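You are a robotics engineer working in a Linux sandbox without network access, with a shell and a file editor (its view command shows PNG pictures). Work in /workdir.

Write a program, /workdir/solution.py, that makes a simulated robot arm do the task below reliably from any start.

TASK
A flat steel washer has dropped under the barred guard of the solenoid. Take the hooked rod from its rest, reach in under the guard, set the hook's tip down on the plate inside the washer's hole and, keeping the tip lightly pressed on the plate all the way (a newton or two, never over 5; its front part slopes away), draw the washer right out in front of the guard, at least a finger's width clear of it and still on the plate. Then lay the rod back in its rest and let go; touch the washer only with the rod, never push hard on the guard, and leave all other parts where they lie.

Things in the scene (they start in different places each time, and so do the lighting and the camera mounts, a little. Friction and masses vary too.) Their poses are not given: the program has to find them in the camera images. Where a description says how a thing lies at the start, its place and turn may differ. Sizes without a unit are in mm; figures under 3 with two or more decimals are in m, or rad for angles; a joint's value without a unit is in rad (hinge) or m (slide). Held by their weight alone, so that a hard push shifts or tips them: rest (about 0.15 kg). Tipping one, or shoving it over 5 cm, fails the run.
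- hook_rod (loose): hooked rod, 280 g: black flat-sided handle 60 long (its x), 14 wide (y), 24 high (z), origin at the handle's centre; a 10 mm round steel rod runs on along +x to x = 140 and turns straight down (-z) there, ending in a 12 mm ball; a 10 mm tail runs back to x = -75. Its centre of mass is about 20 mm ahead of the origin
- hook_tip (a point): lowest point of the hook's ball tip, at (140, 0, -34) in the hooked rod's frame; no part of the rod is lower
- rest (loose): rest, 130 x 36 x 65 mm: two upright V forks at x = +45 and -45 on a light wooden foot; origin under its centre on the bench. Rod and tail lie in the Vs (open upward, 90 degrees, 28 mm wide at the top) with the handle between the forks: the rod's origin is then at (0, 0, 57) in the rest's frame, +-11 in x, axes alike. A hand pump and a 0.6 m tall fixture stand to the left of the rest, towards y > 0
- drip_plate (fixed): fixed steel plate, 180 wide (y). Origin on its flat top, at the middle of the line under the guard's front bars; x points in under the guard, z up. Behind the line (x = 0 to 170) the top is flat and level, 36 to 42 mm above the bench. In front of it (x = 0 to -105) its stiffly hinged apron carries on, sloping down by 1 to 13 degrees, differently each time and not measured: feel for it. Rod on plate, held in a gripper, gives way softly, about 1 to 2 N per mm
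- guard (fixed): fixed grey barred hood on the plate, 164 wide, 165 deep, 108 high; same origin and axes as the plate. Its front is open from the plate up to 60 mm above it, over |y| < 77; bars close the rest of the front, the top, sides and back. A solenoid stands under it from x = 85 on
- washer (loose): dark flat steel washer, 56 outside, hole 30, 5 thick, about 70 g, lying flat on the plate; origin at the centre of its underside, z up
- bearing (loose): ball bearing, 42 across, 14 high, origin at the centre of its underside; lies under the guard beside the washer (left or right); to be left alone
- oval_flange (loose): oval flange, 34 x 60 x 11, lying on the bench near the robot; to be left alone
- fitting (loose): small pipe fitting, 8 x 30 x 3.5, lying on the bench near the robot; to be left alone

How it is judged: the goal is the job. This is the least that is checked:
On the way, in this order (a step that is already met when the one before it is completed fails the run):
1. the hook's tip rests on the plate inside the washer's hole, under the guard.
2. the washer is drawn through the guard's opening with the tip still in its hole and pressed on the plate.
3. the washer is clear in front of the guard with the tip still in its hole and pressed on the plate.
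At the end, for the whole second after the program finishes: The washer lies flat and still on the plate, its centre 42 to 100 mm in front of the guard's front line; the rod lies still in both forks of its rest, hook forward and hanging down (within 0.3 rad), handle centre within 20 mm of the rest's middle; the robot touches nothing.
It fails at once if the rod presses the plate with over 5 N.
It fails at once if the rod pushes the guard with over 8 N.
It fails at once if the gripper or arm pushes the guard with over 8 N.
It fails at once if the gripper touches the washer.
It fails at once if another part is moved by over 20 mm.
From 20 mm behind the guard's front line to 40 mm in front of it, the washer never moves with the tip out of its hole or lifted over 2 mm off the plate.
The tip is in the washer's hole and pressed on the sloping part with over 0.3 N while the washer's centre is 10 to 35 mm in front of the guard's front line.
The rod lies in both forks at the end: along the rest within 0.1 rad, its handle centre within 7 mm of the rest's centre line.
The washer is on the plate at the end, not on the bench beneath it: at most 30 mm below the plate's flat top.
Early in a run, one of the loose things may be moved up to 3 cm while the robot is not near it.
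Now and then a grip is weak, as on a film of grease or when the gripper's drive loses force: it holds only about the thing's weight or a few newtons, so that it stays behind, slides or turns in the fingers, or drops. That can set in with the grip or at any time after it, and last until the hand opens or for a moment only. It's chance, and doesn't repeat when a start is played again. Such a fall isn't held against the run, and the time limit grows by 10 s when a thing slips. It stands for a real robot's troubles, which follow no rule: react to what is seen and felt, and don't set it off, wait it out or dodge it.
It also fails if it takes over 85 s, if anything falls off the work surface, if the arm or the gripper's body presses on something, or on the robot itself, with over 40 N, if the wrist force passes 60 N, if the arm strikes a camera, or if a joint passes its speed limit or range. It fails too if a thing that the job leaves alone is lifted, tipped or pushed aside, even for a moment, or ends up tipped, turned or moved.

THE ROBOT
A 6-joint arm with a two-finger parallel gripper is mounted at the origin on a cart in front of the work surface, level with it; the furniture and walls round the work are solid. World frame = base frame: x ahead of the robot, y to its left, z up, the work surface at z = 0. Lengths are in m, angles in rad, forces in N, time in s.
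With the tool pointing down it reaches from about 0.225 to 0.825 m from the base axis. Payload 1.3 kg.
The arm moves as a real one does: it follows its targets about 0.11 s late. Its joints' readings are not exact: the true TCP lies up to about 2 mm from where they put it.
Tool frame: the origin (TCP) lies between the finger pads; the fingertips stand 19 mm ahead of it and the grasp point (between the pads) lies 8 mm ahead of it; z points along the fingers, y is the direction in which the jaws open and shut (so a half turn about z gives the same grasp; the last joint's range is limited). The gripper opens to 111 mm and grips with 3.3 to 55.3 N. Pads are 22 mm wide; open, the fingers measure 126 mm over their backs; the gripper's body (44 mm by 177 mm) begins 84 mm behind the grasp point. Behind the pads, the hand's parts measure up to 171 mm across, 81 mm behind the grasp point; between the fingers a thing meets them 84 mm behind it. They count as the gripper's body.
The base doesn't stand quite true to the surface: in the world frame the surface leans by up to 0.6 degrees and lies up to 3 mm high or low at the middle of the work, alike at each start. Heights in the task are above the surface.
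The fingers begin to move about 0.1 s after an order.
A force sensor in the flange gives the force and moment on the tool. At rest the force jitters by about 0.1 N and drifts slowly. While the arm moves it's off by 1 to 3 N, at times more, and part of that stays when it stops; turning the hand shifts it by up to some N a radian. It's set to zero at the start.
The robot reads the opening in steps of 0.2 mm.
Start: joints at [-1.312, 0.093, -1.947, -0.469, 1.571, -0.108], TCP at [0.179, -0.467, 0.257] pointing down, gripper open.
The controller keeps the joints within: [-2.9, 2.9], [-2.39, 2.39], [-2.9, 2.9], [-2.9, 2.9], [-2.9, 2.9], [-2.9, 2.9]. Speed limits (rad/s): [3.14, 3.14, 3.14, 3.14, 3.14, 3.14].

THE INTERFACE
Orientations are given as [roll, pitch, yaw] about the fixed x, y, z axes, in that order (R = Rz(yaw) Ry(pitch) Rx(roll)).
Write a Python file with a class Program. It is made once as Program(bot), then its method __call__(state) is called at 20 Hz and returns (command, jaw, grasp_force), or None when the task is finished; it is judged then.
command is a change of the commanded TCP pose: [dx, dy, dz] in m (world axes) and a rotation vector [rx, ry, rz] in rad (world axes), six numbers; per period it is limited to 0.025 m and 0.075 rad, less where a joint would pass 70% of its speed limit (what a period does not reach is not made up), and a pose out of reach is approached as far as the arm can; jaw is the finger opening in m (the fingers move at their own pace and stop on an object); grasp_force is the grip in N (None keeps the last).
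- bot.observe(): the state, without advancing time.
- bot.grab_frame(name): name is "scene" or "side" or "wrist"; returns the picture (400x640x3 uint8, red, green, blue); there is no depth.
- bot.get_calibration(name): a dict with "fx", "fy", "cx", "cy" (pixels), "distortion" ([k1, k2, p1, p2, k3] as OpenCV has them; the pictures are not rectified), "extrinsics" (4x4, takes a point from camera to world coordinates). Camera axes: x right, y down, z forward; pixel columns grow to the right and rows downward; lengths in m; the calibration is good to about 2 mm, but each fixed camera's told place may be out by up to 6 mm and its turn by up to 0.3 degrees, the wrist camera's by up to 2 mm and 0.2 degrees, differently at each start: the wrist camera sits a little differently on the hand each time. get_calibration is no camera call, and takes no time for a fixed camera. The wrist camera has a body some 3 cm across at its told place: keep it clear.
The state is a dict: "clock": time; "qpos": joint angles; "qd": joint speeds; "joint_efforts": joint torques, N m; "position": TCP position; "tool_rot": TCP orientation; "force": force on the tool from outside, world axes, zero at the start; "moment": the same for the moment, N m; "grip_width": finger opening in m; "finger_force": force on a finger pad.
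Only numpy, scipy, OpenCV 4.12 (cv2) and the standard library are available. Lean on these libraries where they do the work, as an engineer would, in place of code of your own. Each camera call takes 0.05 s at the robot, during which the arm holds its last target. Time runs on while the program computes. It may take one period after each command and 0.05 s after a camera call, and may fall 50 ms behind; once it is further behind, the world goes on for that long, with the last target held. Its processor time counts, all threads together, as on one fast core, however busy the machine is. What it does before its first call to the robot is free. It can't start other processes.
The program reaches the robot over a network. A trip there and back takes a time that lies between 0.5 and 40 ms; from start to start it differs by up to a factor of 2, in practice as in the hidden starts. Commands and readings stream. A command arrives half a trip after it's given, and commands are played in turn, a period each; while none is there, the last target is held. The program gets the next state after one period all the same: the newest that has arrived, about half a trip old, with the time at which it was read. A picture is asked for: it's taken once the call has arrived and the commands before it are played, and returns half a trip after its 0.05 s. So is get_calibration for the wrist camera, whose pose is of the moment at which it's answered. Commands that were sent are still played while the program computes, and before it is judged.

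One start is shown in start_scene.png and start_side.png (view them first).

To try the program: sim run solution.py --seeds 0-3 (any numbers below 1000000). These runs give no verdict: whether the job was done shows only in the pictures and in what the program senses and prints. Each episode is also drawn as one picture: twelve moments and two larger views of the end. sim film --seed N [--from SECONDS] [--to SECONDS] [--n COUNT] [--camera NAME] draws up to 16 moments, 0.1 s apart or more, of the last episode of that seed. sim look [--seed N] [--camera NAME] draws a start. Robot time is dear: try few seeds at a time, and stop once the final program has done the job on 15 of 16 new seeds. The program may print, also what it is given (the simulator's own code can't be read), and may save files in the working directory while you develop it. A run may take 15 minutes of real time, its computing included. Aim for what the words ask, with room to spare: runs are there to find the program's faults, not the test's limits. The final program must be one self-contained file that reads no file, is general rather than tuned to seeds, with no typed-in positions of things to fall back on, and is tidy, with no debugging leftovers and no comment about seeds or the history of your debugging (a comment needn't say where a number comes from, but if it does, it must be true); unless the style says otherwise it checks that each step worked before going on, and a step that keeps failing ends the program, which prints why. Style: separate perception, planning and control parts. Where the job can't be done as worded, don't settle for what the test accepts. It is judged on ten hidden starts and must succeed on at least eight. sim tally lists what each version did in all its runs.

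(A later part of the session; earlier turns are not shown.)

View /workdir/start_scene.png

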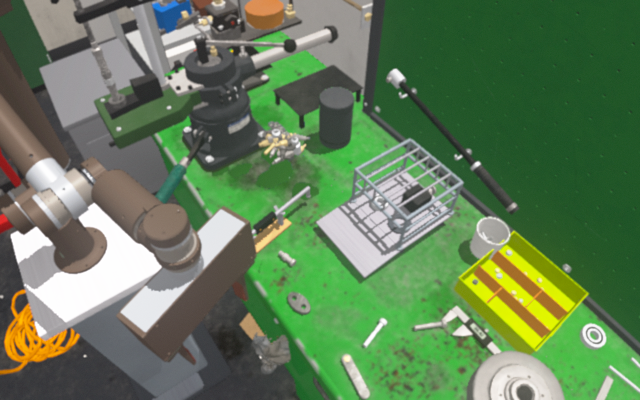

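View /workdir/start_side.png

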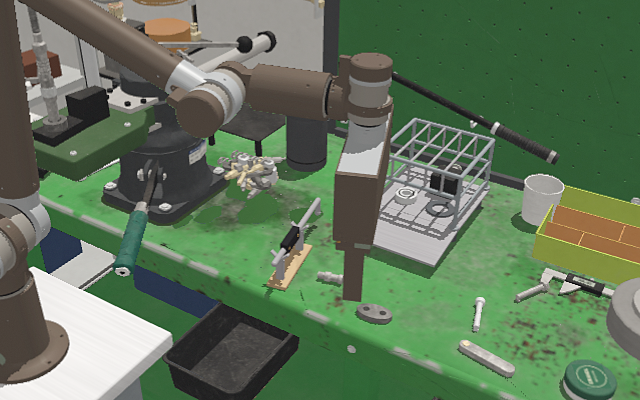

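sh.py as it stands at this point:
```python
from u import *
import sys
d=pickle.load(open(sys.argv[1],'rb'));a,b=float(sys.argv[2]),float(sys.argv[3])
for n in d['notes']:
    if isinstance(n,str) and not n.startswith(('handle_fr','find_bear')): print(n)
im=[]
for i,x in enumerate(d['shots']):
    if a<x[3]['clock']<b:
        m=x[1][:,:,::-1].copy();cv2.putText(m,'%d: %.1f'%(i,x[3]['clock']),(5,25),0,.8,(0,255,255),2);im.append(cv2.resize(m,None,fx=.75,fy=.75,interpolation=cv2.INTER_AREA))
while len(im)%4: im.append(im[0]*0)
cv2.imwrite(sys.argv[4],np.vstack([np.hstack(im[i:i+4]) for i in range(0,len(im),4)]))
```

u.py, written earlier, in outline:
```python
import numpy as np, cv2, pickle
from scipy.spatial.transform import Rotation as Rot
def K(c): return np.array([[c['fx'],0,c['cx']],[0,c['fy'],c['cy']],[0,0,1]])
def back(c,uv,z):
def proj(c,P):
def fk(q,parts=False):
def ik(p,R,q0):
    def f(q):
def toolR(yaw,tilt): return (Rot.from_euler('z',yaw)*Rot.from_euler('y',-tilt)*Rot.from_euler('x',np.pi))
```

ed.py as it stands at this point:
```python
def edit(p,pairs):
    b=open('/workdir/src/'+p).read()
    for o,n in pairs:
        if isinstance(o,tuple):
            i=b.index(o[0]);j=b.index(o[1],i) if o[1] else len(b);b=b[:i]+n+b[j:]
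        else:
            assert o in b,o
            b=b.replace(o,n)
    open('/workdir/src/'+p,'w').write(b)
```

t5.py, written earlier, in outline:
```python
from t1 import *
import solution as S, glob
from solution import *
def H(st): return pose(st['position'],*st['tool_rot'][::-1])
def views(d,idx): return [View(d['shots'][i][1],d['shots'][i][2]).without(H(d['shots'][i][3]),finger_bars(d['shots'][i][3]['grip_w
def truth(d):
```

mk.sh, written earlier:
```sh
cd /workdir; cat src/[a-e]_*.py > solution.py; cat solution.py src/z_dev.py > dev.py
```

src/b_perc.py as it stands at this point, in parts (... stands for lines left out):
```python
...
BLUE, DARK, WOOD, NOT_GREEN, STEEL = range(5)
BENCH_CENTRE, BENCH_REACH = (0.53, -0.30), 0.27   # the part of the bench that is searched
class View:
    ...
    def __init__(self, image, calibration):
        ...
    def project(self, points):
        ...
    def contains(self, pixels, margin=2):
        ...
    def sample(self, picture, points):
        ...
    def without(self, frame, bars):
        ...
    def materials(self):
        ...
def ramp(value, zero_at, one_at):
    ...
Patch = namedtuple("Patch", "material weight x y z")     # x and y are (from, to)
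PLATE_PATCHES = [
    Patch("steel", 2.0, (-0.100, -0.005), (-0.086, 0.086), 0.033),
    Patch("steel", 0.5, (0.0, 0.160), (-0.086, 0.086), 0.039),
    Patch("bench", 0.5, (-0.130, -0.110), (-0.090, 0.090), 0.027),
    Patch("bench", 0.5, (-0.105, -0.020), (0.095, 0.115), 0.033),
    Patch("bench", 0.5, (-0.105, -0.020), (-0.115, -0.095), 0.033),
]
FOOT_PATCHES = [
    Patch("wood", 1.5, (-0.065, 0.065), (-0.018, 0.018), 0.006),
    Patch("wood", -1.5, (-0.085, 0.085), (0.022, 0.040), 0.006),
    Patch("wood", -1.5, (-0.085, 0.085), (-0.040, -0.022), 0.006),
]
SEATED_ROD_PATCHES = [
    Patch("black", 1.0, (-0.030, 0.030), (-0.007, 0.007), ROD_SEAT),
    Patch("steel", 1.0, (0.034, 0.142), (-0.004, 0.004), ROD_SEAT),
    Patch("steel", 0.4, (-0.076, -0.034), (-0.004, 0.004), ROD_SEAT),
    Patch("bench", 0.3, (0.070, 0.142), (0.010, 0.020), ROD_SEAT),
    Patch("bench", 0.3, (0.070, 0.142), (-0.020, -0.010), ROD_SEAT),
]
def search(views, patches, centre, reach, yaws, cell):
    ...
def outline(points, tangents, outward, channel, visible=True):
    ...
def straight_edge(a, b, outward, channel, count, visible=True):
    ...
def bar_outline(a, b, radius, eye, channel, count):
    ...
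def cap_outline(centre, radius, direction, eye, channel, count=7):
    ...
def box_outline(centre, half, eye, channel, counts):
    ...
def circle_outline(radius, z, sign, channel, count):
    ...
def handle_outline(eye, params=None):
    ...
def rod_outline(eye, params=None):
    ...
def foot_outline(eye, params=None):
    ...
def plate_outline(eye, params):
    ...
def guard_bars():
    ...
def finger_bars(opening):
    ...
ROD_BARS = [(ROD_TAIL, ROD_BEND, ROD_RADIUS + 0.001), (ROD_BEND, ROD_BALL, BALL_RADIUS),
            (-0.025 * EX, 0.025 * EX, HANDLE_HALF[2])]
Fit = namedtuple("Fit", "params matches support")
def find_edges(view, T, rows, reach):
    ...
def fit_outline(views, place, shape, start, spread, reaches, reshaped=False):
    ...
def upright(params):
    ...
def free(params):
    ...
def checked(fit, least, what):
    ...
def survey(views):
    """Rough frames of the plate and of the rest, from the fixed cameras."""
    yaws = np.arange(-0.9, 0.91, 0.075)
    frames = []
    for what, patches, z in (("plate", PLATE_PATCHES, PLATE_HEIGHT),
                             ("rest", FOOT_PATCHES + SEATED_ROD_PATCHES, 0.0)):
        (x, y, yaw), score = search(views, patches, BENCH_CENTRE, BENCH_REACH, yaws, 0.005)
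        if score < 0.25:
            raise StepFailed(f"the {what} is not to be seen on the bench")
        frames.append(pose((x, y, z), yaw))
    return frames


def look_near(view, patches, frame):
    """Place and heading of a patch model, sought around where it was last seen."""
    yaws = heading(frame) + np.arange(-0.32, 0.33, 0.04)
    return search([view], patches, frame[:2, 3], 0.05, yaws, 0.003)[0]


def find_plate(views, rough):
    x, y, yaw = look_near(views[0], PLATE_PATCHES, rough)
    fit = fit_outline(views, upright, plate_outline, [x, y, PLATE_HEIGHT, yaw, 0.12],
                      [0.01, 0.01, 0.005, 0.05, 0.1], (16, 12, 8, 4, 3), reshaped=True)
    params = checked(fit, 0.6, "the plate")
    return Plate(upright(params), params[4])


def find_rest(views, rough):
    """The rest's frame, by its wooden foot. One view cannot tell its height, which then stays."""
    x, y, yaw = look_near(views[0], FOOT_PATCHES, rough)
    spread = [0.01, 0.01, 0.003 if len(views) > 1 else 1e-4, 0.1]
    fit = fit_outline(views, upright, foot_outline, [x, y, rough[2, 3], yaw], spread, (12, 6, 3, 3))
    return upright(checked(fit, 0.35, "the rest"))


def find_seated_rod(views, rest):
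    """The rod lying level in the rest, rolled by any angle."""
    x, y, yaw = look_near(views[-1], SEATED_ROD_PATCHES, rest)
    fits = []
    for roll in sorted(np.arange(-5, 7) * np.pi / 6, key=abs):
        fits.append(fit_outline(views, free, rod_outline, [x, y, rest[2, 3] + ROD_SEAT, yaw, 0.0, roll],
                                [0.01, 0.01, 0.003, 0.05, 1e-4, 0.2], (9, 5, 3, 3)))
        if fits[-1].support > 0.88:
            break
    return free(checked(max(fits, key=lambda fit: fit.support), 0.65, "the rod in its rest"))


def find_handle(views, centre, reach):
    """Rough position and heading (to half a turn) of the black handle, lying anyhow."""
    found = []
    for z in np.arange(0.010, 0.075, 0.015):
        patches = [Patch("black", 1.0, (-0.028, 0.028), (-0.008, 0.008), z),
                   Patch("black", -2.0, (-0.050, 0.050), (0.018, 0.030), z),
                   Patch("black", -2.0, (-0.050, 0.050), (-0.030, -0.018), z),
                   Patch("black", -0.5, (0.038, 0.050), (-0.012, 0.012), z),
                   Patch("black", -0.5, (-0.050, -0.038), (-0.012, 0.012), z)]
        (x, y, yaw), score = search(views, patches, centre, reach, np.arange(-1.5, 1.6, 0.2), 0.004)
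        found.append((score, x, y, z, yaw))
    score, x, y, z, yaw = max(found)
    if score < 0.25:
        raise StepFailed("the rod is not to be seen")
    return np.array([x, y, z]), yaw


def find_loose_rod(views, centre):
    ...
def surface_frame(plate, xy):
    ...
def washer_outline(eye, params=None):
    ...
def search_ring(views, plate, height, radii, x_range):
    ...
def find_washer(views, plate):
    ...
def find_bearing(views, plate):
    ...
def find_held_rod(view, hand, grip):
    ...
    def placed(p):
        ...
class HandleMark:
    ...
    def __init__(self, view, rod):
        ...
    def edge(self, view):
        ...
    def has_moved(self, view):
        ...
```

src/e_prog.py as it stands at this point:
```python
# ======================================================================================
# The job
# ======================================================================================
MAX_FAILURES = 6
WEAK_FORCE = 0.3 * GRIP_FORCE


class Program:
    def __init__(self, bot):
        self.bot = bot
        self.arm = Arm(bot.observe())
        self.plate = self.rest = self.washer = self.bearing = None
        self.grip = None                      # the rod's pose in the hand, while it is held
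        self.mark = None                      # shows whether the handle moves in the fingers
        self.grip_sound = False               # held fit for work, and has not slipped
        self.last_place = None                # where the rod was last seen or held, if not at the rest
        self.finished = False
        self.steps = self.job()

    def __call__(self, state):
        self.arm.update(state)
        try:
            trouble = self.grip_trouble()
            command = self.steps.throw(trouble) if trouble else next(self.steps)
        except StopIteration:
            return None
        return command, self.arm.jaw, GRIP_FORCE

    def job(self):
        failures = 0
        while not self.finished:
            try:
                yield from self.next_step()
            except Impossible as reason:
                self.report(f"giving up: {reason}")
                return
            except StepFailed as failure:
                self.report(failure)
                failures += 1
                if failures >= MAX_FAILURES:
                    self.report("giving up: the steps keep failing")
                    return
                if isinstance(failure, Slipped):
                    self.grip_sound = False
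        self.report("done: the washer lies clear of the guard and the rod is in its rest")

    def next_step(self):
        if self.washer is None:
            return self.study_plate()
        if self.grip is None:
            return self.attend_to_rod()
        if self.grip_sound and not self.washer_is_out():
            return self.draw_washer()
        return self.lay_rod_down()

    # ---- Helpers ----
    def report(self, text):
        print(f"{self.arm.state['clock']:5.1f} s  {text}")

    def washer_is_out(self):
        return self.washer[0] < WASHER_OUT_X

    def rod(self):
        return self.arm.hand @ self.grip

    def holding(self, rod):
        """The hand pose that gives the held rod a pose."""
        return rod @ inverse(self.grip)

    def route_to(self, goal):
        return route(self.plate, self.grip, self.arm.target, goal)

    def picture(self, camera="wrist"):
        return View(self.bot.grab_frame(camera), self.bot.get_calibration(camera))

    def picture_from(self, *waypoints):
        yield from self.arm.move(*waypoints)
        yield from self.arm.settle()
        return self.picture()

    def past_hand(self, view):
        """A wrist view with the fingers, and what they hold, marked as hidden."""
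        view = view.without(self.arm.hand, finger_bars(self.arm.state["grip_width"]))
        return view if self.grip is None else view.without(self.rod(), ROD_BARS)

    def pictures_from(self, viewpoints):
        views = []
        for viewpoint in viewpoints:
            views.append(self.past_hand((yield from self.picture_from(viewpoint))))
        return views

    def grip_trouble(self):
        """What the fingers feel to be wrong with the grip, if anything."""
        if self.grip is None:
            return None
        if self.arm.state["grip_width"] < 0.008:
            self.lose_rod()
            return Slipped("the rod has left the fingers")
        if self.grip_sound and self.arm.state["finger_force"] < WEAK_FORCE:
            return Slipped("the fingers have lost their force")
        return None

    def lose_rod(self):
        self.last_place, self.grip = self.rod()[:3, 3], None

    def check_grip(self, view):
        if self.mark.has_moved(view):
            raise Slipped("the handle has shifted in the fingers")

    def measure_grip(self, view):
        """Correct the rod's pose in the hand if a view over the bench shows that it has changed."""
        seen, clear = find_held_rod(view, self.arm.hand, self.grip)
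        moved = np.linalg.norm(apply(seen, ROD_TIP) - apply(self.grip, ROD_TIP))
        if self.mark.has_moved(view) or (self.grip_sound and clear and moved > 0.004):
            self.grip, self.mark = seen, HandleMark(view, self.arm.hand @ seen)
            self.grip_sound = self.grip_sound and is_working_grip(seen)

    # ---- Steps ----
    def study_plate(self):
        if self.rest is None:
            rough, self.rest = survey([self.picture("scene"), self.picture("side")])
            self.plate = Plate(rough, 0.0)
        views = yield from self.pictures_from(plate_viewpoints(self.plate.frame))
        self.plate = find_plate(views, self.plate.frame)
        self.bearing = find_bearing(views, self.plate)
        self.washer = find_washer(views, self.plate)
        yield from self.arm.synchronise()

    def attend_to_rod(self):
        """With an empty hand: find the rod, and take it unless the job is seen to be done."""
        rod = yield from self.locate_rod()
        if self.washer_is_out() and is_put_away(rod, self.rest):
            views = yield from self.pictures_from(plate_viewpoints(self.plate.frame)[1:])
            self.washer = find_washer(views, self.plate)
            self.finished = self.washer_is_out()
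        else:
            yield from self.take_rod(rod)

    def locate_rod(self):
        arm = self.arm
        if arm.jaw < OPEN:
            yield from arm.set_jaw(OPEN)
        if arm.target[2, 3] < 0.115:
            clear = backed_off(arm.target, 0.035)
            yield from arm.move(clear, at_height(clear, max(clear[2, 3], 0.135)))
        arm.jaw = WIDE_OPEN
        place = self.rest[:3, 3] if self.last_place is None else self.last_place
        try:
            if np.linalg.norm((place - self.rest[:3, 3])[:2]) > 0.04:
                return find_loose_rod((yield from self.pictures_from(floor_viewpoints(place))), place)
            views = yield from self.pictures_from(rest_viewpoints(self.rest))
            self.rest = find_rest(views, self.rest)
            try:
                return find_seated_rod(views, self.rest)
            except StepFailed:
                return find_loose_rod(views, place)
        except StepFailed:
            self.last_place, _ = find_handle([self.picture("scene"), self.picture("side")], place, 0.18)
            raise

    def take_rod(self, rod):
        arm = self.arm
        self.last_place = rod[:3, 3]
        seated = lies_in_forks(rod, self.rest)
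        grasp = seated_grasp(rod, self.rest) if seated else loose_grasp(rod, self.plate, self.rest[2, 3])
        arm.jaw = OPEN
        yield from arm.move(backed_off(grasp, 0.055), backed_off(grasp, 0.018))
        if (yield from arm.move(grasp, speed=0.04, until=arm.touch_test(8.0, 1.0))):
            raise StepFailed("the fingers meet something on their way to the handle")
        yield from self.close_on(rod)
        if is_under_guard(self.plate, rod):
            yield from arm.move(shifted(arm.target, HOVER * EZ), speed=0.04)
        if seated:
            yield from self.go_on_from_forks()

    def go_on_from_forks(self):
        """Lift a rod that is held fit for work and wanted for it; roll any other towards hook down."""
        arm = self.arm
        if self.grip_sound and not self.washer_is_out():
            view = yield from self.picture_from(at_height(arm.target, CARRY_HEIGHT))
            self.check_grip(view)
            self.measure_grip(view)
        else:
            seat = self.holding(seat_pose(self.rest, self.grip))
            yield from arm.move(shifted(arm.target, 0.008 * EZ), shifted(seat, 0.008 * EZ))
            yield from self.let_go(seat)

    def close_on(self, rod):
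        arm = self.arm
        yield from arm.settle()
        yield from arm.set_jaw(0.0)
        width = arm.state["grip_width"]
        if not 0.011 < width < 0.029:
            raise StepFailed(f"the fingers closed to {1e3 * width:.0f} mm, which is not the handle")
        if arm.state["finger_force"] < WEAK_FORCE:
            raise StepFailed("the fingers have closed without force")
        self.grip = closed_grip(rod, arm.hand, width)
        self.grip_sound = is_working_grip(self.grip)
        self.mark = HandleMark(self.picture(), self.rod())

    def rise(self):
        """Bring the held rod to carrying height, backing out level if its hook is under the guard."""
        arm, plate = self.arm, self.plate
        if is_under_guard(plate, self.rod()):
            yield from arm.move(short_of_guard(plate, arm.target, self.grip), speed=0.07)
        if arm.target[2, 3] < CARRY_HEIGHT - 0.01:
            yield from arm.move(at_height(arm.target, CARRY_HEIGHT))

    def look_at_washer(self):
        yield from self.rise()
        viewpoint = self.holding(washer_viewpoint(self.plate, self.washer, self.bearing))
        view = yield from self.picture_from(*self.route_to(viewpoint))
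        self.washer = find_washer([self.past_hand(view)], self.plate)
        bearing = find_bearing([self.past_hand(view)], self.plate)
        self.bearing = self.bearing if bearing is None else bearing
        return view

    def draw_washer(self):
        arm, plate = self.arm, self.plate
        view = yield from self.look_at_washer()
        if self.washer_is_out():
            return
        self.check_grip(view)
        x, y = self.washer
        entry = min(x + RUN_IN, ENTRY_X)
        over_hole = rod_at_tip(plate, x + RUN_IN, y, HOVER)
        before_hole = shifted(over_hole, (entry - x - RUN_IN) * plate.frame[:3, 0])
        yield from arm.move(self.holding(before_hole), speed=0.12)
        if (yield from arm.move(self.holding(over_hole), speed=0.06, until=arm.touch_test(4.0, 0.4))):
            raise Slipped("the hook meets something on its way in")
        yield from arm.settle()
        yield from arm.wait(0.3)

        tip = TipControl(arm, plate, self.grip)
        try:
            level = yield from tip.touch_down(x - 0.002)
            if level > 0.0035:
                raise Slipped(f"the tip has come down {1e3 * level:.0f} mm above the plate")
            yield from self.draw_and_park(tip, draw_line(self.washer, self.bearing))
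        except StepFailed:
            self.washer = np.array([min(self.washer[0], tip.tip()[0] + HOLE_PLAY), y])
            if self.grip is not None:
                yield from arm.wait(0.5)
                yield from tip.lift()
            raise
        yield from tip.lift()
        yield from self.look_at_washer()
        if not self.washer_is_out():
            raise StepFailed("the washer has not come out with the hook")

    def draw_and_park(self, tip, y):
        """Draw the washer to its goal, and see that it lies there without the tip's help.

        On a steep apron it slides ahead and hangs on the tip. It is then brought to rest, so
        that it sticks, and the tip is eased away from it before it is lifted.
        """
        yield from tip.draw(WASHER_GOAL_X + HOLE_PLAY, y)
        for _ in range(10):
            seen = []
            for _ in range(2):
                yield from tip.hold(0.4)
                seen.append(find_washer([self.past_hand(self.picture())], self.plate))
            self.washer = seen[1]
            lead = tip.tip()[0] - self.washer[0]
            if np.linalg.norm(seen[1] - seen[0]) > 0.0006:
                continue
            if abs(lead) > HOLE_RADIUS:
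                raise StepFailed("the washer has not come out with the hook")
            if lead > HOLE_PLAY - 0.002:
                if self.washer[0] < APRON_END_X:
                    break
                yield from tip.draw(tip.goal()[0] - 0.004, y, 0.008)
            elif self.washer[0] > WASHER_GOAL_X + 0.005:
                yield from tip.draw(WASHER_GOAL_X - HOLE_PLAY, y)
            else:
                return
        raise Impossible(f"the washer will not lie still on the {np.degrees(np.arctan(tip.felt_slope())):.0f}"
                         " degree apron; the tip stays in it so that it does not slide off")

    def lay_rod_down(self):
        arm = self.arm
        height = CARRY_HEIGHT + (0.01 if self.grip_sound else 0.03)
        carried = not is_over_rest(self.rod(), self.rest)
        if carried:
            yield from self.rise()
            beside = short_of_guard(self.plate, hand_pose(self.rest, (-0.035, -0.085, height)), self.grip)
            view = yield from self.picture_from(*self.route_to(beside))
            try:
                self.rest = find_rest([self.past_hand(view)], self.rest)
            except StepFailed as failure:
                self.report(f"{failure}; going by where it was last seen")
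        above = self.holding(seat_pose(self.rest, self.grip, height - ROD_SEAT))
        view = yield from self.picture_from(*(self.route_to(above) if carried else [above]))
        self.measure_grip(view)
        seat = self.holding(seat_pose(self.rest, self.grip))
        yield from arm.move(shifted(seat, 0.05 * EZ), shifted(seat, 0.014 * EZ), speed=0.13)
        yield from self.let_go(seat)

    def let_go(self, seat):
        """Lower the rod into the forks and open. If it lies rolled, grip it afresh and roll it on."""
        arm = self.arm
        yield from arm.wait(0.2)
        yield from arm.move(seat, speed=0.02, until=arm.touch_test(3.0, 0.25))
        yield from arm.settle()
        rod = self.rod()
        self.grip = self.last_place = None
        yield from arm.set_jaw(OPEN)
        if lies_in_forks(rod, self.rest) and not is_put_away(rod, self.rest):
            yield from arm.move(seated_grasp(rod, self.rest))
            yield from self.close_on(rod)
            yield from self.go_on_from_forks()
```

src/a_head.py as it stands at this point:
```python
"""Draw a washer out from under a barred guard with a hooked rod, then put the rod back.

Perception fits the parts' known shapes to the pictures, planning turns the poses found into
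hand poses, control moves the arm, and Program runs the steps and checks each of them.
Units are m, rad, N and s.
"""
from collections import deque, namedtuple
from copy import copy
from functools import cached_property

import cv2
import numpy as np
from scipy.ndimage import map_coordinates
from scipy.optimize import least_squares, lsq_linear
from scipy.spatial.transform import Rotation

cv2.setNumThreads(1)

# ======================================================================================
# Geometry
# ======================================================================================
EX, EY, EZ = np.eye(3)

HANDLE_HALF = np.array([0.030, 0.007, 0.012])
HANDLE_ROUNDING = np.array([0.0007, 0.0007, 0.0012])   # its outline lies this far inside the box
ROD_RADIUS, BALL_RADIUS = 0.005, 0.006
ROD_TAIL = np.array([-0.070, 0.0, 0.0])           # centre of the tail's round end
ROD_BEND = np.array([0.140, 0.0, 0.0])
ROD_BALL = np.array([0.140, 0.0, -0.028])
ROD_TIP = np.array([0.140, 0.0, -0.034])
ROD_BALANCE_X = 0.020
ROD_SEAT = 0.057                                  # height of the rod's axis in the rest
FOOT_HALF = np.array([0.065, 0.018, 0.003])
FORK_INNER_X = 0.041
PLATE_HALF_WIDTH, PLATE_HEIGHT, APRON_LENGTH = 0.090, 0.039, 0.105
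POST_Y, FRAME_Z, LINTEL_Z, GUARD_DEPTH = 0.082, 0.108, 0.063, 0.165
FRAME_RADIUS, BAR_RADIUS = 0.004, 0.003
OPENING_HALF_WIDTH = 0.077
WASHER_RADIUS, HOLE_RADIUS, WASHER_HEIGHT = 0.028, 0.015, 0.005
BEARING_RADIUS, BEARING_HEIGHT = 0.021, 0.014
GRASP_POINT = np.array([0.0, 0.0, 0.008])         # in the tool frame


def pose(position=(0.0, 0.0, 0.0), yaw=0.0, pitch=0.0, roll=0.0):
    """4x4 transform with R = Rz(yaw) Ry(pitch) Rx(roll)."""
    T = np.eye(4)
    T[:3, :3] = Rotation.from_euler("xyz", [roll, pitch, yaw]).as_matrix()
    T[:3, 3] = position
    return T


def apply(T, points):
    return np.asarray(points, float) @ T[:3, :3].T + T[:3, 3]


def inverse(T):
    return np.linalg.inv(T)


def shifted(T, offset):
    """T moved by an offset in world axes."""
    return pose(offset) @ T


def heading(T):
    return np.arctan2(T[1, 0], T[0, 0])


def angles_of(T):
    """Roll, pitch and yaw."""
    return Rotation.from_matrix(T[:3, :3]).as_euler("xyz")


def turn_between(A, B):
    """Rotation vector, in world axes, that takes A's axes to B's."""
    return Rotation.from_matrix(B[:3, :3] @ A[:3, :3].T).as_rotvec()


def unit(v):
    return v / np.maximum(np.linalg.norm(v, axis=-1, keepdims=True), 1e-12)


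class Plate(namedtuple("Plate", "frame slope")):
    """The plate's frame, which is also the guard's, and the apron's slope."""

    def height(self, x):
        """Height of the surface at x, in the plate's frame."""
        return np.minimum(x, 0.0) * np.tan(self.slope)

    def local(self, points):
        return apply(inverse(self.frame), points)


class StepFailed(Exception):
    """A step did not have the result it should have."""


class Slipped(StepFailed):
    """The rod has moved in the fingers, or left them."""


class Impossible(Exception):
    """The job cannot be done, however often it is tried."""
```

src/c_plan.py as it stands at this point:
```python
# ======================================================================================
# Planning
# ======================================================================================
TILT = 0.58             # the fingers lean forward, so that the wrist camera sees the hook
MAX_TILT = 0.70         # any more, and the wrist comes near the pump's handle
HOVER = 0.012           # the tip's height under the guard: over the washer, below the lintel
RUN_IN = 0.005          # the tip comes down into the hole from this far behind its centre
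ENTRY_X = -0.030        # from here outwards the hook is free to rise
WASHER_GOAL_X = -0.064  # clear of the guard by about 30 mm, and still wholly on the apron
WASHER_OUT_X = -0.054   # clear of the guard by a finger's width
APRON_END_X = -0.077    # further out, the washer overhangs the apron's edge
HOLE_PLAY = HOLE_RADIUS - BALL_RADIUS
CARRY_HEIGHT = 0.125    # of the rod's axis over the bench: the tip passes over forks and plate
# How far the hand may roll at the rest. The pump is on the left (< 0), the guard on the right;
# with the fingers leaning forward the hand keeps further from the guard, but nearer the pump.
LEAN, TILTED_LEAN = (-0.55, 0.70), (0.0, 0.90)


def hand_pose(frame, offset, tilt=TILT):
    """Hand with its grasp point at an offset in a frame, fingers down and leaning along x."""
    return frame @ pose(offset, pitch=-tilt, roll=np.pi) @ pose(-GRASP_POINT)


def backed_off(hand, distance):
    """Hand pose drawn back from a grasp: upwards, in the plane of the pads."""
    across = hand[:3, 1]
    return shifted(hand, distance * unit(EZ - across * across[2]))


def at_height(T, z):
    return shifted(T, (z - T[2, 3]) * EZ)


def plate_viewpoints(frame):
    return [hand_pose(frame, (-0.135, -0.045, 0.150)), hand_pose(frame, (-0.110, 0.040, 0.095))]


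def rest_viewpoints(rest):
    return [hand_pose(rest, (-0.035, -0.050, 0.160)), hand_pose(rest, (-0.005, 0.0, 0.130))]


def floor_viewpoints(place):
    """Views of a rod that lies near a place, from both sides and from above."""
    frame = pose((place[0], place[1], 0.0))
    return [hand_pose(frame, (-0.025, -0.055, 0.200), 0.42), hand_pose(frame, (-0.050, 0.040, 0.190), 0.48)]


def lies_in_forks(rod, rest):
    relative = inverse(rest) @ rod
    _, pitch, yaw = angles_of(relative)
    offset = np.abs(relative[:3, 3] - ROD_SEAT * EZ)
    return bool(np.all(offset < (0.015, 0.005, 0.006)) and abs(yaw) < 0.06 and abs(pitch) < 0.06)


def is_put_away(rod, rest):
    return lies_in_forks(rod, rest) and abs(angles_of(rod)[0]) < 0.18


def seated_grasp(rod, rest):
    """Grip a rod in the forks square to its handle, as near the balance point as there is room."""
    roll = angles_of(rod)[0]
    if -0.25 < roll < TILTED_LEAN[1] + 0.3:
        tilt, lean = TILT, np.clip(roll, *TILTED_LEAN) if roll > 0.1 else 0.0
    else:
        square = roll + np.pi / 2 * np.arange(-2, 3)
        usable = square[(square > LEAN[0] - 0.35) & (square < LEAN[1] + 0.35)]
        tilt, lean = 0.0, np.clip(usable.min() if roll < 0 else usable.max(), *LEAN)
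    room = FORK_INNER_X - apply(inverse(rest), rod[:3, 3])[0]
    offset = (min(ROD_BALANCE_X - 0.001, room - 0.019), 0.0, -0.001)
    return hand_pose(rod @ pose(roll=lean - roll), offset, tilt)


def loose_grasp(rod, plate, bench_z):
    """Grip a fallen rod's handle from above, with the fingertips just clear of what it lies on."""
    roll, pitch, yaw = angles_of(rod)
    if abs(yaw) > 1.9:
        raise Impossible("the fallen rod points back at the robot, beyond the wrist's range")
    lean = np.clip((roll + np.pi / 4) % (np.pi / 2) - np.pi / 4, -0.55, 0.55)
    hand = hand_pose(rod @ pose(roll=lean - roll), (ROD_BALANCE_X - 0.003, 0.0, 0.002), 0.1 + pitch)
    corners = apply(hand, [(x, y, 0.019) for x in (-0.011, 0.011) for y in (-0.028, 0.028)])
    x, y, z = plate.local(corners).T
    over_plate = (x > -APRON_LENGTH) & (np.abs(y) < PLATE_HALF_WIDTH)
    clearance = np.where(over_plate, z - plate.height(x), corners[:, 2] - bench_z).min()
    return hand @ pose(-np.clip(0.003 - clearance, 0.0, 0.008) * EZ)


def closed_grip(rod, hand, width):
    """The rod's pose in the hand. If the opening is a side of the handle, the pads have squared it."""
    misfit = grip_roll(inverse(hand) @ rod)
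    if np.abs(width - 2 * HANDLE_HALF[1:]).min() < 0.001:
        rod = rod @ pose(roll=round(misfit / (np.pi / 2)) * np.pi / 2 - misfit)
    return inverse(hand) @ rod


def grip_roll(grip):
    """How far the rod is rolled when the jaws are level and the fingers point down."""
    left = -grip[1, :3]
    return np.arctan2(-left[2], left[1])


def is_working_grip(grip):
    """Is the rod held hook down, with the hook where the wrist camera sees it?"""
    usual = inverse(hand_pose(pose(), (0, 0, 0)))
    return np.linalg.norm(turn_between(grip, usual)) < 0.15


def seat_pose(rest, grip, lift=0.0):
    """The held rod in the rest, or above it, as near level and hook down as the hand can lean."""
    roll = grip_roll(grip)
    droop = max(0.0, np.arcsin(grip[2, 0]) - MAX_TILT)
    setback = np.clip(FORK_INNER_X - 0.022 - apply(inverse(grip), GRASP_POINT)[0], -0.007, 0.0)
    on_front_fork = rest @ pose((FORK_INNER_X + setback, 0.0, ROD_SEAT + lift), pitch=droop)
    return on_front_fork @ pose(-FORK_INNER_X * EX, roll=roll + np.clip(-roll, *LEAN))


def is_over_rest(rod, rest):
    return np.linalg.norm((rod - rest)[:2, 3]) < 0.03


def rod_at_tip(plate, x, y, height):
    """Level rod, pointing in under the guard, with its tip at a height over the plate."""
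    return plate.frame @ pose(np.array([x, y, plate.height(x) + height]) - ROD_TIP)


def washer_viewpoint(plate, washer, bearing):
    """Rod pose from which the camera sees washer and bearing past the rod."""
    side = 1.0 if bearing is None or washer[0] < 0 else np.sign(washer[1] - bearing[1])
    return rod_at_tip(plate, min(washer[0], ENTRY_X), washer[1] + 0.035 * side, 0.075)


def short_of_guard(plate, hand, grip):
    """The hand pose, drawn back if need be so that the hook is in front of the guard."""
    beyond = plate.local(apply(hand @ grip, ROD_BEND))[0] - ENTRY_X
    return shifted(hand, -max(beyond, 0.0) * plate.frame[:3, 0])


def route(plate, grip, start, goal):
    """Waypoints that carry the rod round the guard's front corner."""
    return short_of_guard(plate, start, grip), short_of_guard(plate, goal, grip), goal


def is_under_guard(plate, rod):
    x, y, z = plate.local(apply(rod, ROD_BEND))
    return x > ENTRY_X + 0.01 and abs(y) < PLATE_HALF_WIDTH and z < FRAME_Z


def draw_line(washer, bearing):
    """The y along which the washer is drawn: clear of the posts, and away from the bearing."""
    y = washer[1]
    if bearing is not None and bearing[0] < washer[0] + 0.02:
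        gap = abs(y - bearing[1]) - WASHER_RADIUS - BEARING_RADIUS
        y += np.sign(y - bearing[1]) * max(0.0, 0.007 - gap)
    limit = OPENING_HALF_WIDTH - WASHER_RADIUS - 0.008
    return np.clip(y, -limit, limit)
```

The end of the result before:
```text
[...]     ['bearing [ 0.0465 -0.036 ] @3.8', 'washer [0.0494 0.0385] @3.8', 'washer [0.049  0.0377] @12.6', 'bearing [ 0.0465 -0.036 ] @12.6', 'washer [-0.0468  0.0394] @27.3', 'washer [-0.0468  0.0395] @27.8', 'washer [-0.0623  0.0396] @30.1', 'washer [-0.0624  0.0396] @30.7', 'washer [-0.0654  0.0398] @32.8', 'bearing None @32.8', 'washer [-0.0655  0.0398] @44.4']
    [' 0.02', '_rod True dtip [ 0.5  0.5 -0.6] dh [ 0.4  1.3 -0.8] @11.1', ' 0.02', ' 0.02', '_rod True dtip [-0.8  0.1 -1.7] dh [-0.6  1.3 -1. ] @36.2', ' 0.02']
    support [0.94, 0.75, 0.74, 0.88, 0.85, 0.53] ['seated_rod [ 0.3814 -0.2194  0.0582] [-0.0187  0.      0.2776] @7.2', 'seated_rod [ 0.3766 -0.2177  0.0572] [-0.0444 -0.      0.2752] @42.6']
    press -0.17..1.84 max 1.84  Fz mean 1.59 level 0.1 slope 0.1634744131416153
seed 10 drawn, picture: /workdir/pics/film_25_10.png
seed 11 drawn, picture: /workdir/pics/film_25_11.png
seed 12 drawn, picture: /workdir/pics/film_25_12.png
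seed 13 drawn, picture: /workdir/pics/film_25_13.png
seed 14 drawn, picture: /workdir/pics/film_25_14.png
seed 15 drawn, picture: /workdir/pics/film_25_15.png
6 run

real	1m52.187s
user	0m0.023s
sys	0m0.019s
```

```bash
cd /workdir; python3 sh.py d/r_1784714.pkl -1 10.2 d/m.png; python3 -c "
from u import *
for n in pickle.load(open('d/r_1784714.pkl','rb'))['notes'][:40]: print(n)"
```

View /workdir/d/m.png

```text
find_plate [ 0.6284 -0.379   0.0386] [ 0.    0.   -0.21] slope 0.178 @3.9
find_washer [0.05   0.0368] @3.9
the rod is not to be seen
the rod is not to be seen
the rod is not to be seen
the rod is not to be seen
the rod is not to be seen
the rod is not to be seen
giving up: the steps keep failing
('search', (array([ 0.625, -0.38 , -0.225]), 0.8581994771957397))
('search', (array([ 0.47 , -0.245,  0.225]), 0.6136318842569987))
('search', (array([ 0.628, -0.383, -0.225]), 0.9419544339179993))
('fit', array([ 0.6284, -0.379 ,  0.0386, -0.21  ,  0.178 ]), 0.95)
find_plate [ 0.6284 -0.379   0.0386] [ 0.    0.   -0.21] slope 0.178 @3.9
('ring', (array([ 0.042 , -0.0315]), 0.736340343952179))
find_bearing [ 0.042  -0.0315] @3.9
('ring', (array([0.0485, 0.036 ]), 0.594028115272522))
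('fit', array([0.05  , 0.0368]), 0.82)
find_washer [0.05   0.0368] @3.9
('search', (array([ 0.464, -0.26 ,  0.025]), 0.492234746615092))
('fit', array([ 0.4647, -0.2591, -0.0082, -0.085 ]), 0.16)
('search', (array([ 0.478, -0.221,  0.3  ]), 0.21722787618637085))
('search', (array([ 0.474, -0.229,  0.3  ]), 0.2125193029642105))
('search', (array([ 0.466, -0.241,  0.3  ]), 0.20675106346607208))
('search', (array([ 0.458, -0.249,  0.3  ]), 0.20735572278499603))
('search', (array([ 0.454, -0.257,  0.3  ]), 0.20186984539031982))
the rod is not to be seen
('search', (array([ 0.464, -0.26 ,  0.025]), 0.4867016077041626))
('fit', array([ 0.4646, -0.2591, -0.0089, -0.0886]), 0.18)
('search', (array([ 0.478, -0.221,  0.3  ]), 0.22184589505195618))
('search', (array([ 0.47 , -0.229,  0.3  ]), 0.21347999572753906))
('search', (array([ 0.462, -0.241,  0.3  ]), 0.21136699616909027))
('search', (array([ 0.458, -0.249,  0.3  ]), 0.2073725461959839))
('search', (array([ 0.454, -0.257,  0.3  ]), 0.20163291692733765))
the rod is not to be seen
('search', (array([ 0.464, -0.26 ,  0.025]), 0.4816429217656453))
('fit', array([ 0.4633, -0.2602, -0.009 , -0.0875]), 0.18)
('search', (array([ 0.478, -0.221,  0.3  ]), 0.21757982671260834))
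('search', (array([ 0.47 , -0.229,  0.3  ]), 0.21254931390285492))
('search', (array([ 0.462, -0.241,  0.3  ]), 0.2079283744096756))
('search', (array([ 0.458, -0.249,  0.3  ]), 0.20722857117652893))
('search', (array([ 0.454, -0.257,  0.3  ]), 0.20192250609397888))
the rod is not to be seen
('search', (array([ 0.464, -0.26 ,  0.025]), 0.4840802351633708))
('fit', array([ 0.4632, -0.2597, -0.0047, -0.0829]), 0.19)
('search', (array([ 0.478, -0.221,  0.3  ]), 0.21504980325698853))
('search', (array([ 0.47 , -0.229,  0.3  ]), 0.21072328090667725))
('search', (array([ 0.462, -0.241,  0.3  ]), 0.20534731447696686))
('search', (array([ 0.458, -0.249,  0.3  ]), 0.2053157240152359))
```

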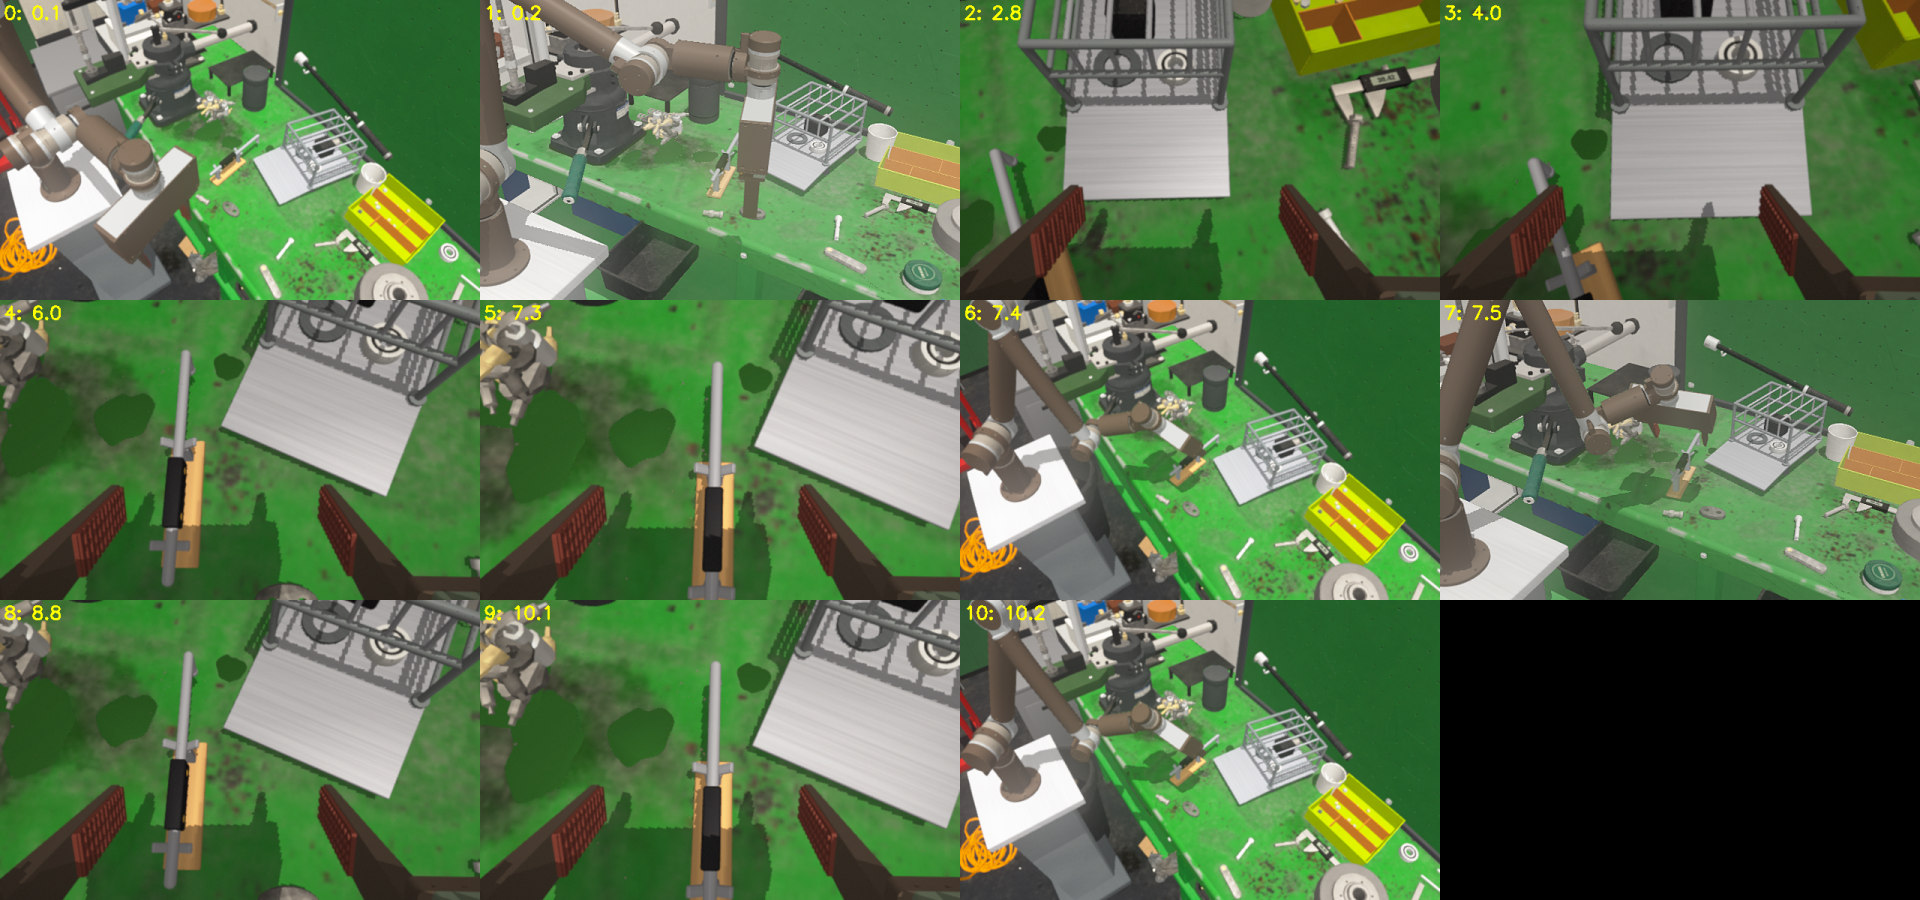

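```bash
cd /workdir; python3 - <<'E'
from ed import edit
edit('b_perc.py',[
("def look_near(view, patches, frame):","def look_near(views, patches, frame):"),
("search([view], patches, frame[:2, 3], 0.05","search(views, patches, frame[:2, 3], 0.05"),
("look_near(views[0], PLATE_PATCHES","look_near(views[:1], PLATE_PATCHES"),
("look_near(views[-1], SEATED","look_near(views, SEATED"),
(("    x, y, yaw = look_near(views[0], FOOT","def find_seated_rod"),'''    spread = [0.01, 0.01, 0.003 if len(views) > 1 else 1e-4, 0.1]
    fits = []
    for patches in (FOOT_PATCHES, FOOT_PATCHES + SEATED_ROD_PATCHES):
        x, y, yaw = look_near(views, patches, rough)
        fits += [fit_outline(views, upright, foot_outline, [x, y, rough[2, 3], yaw], spread, reaches)
                 for reaches in ((6, 4, 3, 3), (14, 8, 4, 3))]
    return upright(checked(max(fits, key=lambda fit: fit.matches), 0.4, "the rest"))


'''),
("    if score < 0.25:\n        raise StepFailed(\"the rod is","    if score < 0.15:\n        raise StepFailed(\"the rod is"),
])
edit('e_prog.py',[
('''            self.last_place, _ = find_handle([self.picture("scene"), self.picture("side")], place, 0.18)
''','''            with suppress(StepFailed):
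                self.last_place, _ = find_handle([self.picture("scene"), self.picture("side")], place, 0.13)
''')])
edit('a_head.py',[("from copy","from contextlib import suppress\nfrom copy")])
E
sh mk.sh; cat > t10.py <<'E'
from t5 import *
rng=np.random.default_rng(0);SUP=[]
_c=S.checked
def ch(f,l,w): SUP.append(f.support);return _c(f,l,w)
S.checked=ch
for fn in sorted(glob.glob('d/r_*.pkl')):
    try:d=pickle.load(open(fn,'rb'))
    except Exception: continue
    P,R=survey([View(*d['shots'][i][1:3]) for i in (0,1)]);vp=views(d,(2,3));vr=views(d,(4,5));out=[];SUP.clear()
    for k in range(5):
        j=lambda T,a,b:pose(T[:3,3]+np.r_[rng.uniform(-a,a,2),0]*(k>0),heading(T)+rng.uniform(-b,b)*(k>0))
        try:
            pl=find_plate(vp,j(P,.012,.1));w=find_washer(vp,pl);r=find_rest(vr,j(R,.03,.15));rod=find_seated_rod(vr,r)
            out.append(np.r_[pl.frame[:3,3],w,r[:3,3],apply(inverse(r),rod[:3,3]),(heading(rod)-heading(r))*.1,angles_of(rod)[0]*.03]*1e3)
        except StepFailed as e: print(e)
    out=np.array(out);print(fn,out[0][5:].round(1),'spread',np.ptp(out,axis=0).round(1),np.reshape(SUP,(-1,4)).min(0).round(2),'survey err',((P-pl.frame)[:2,3]*1e3).round(),((R-r)[:2,3]*1e3).round())
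E
python3 t10.py
```

```text
d/r_1730547.pkl [ 379.5 -219.5    2.1    1.8   -0.5   56.1   -0.1   -0.6] spread [0. 0. 0. 0. 0. 0. 0. 0. 0. 0. 0. 0. 0.] [0.94 0.75 0.74 0.88] survey err [-13. -11.] [ 1. -6.]
d/r_1784714.pkl [ 462.9 -250.3    1.7   -1.6   -0.4   55.2   -0.1    0.5] spread [0.  0.  0.  0.  0.  0.  0.  0.1 0.  0.  0.1 0.  0. ] [0.95 0.82 0.66 0.9 ] survey err [-3. -1.] [7. 5.]
d/r_1789571.pkl [ 507.2 -201.5    0.6    0.8   -0.2   54.8   -0.1   -0.1] spread [0. 0. 0. 0. 0. 0. 0. 0. 0. 0. 0. 0. 0.] [0.96 0.81 0.72 0.91] survey err [-4.  3.] [3. 2.]
d/r_1869787.pkl [ 507.9 -134.4    1.4    2.9   -0.3   54.5   -0.2    0.3] spread [0.  0.  0.  0.  0.  0.  0.  0.1 0.  0.  0.1 0.1 0. ] [0.98 0.73 0.71 0.8 ] survey err [1. 5.] [2. 4.]
d/r_1916367.pkl [ 461.6 -172.9    1.6   -0.5   -0.5   55.6   -0.    -0.6] spread [0. 0. 0. 0. 0. 0. 0. 0. 0. 0. 0. 0. 0.] [0.94 0.7  0.72 0.95] survey err [-14.  -9.] [3. 3.]
d/r_1960935.pkl [ 448.9 -154.     2.2    3.    -0.4   55.2   -0.1   -0.7] spread [0. 0. 0. 0. 0. 0. 0. 0. 0. 0. 0. 0. 0.] [0.94 0.68 0.74 0.93] survey err [-4. -0.] [ 1. -1.]
d/r_1965352.pkl [ 501.  -142.     3.8    0.8   -0.4   54.4   -0.1   -0.4] spread [0. 0. 0. 0. 0. 0. 0. 0. 0. 0. 0. 0. 0.] [0.96 0.74 0.72 0.94] survey err [-8. -7.] [ 4. -3.]
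d/r_1972373.pkl [ 431.5 -164.6    0.9   -2.7   -0.6   56.1    0.    -1.2] spread [0. 0. 0. 0. 0. 0. 0. 0. 0. 0. 0. 0. 0.] [0.89 0.81 0.72 0.95] survey err [2. 1.] [3. 5.]
d/r_2030327.pkl [ 463.4 -234.1    0.4    0.1   -0.4   55.9    0.1   -0.6] spread [0. 0. 0. 0. 0. 0. 0. 0. 0. 0. 0. 0. 0.] [0.97 0.75 0.73 0.87] survey err [-9.  1.] [ 2. -1.]
d/r_2078100.pkl [ 481.  -158.8    3.1    1.6   -0.1   54.2    0.    -0. ] spread [0. 0. 0. 0. 0. 0. 0. 0. 0. 0. 0. 0. 0.] [0.94 0.67 0.74 0.89] survey err [-10.  -9.] [ 4. -6.]
d/r_2079335.pkl [ 466.6 -186.1    3.     2.8   -0.4   55.    -0.1   -0.7] spread [0. 0. 0. 0. 0. 0. 0. 0. 0. 0. 0. 0. 0.] [0.93 0.75 0.69 0.91] survey err [-0. -8.] [-2.  1.]
```

```bash
cd /workdir; python3 - <<'E'
from ed import edit
edit('a_head.py',[("0.018, 0.003]","0.018, 0.004]")])
edit('c_plan.py',[
(("def rod_at_tip","def washer_viewpoint"),'''def rod_at_tip(plate, x, y, height, yaw=0.0):
    """Level rod, pointing in under the guard, with its tip at a height over the plate."""
    return plate.frame @ pose((x, y, plate.height(x) + height), yaw) @ pose(-ROD_TIP)


def draw_heading(plate, rest, y):
    """The least turn of the rod about its tip that keeps handle and fingers clear of the rest."""
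    forks = plate.local(apply(rest, [(-0.05, 0, 0), (0.05, 0, 0)]))
    behind_tip = np.maximum(APRON_END_X - forks[:, 0], 0.05)
    needed = (0.052 - (forks[:, 1] - y)) / behind_tip
    return np.arctan(np.clip(needed[behind_tip < 0.24].max(initial=0.0), 0.0, 0.3))


'''),])
edit('e_prog.py',[("rod_at_tip(plate, x + RUN_IN, y, HOVER)","rod_at_tip(plate, x + RUN_IN, y, HOVER, draw_heading(plate, self.rest, y))"),
("""        entry = min(x + RUN_IN, ENTRY_X)
""",""),
("""        over_hole = rod_at_tip(plate, x + RUN_IN, y, HOVER, draw_heading(plate, self.rest, y))
        before_hole = shifted(over_hole, (entry - x - RUN_IN) * plate.frame[:3, 0])
        yield from arm.move(self.holding(before_hole), speed=0.12)
        if (yield from arm.move(self.holding(over_hole), speed""","""        over_hole = self.holding(rod_at_tip(plate, x + RUN_IN, y, HOVER, draw_heading(plate, self.rest, y)))
        yield from arm.move(short_of_guard(plate, over_hole, self.grip), speed=0.12)
        if (yield from arm.move(over_hole, speed""")])
E
sh mk.sh; cat > t11.py <<'E'
from t5 import *
import sys
for fn in sorted(glob.glob('d/r_*.pkl'),key=lambda f:__import__('os').path.getmtime(f)):
    try:d=pickle.load(open(fn,'rb'))
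    except Exception: continue
    if not len(d['tip']):continue
    pl=Plate(*d['plate']);T=d['tip'];L=[s for s in d['log'] if s['grip'] is not None and T[0,0]<s['clock']<T[-1,0]+.5]
    R=[H(s)@s['grip'] for s in L if abs(pl.local(apply(H(s)@s['grip'],ROD_TIP))[2])<.02]
    G=[s for s in d['log'] if s['grip'] is not None]
    def post(s):
        b=pl.local(apply(H(s)@s['grip'],np.linspace(ROD_TAIL,ROD_BEND,44)));return np.hypot(b[:,0],np.abs(b[:,1])-.082).min()-.009
    def lintel(s):
        a,b=pl.local(apply(H(s)@s['grip'],[(0,0,0),ROD_BEND]))
        return .06-.005-(a+(b-a)*(-a[0])/(b[0]-a[0]))[2] if b[0]>0 and abs(b[1])<.08 else 1
    w1=np.array([fk(s['qpos'],True)[0] for s in d['log'][::4]]);seg=np.linspace([.17,-.04,.05],[.29,.007,.11],20)
    print(fn,'pitch %.3f tail z %.0f post %.0f lintel %.1f w1-pump %.0f'%(min(angles_of(r)[1] for r in R),min(apply(r,ROD_TAIL)[2]-.005 for r in R)*1e3,min(map(post,G))*1e3,min(map(lintel,G))*1e3,np.linalg.norm(w1[:,None]-seg,axis=2).min()*1e3),'q3 %.2f'%min(s['qpos'][2] for s in d['log']),'yaw %.2f'%draw_heading(pl,d['rest'],T[-1,2]))
E
python3 t11.py
```

```text
d/r_2030327.pkl pitch -0.069 tail z 56 post 17 lintel 9.1 w1-pump 158 q3 -2.43 yaw 0.14
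d/r_1965352.pkl pitch -0.074 tail z 51 post 15 lintel 9.0 w1-pump 123 q3 -2.40 yaw 0.00
d/r_2078100.pkl pitch -0.042 tail z 44 post 13 lintel 9.0 w1-pump 133 q3 -2.40 yaw 0.00
d/r_1869787.pkl pitch -0.293 tail z -3 post 12 lintel 9.2 w1-pump 104 q3 -2.41 yaw 0.00
d/r_1916367.pkl pitch -0.081 tail z 41 post 19 lintel 9.2 w1-pump 92 q3 -2.48 yaw 0.00
d/r_2079335.pkl pitch -0.073 tail z 52 post 22 lintel 9.2 w1-pump 127 q3 -2.48 yaw 0.00
d/r_1789571.pkl pitch -0.055 tail z 57 post 21 lintel 9.2 w1-pump 151 q3 -2.51 yaw 0.00
d/r_1960935.pkl pitch -0.102 tail z 51 post 21 lintel 9.2 w1-pump 122 q3 -2.53 yaw 0.00
d/r_1972373.pkl pitch -0.123 tail z 47 post 22 lintel 9.0 w1-pump 127 q3 -2.57 yaw 0.00
d/r_1730547.pkl pitch -0.035 tail z 52 post 21 lintel 9.2 w1-pump 137 q3 -2.59 yaw 0.23
```

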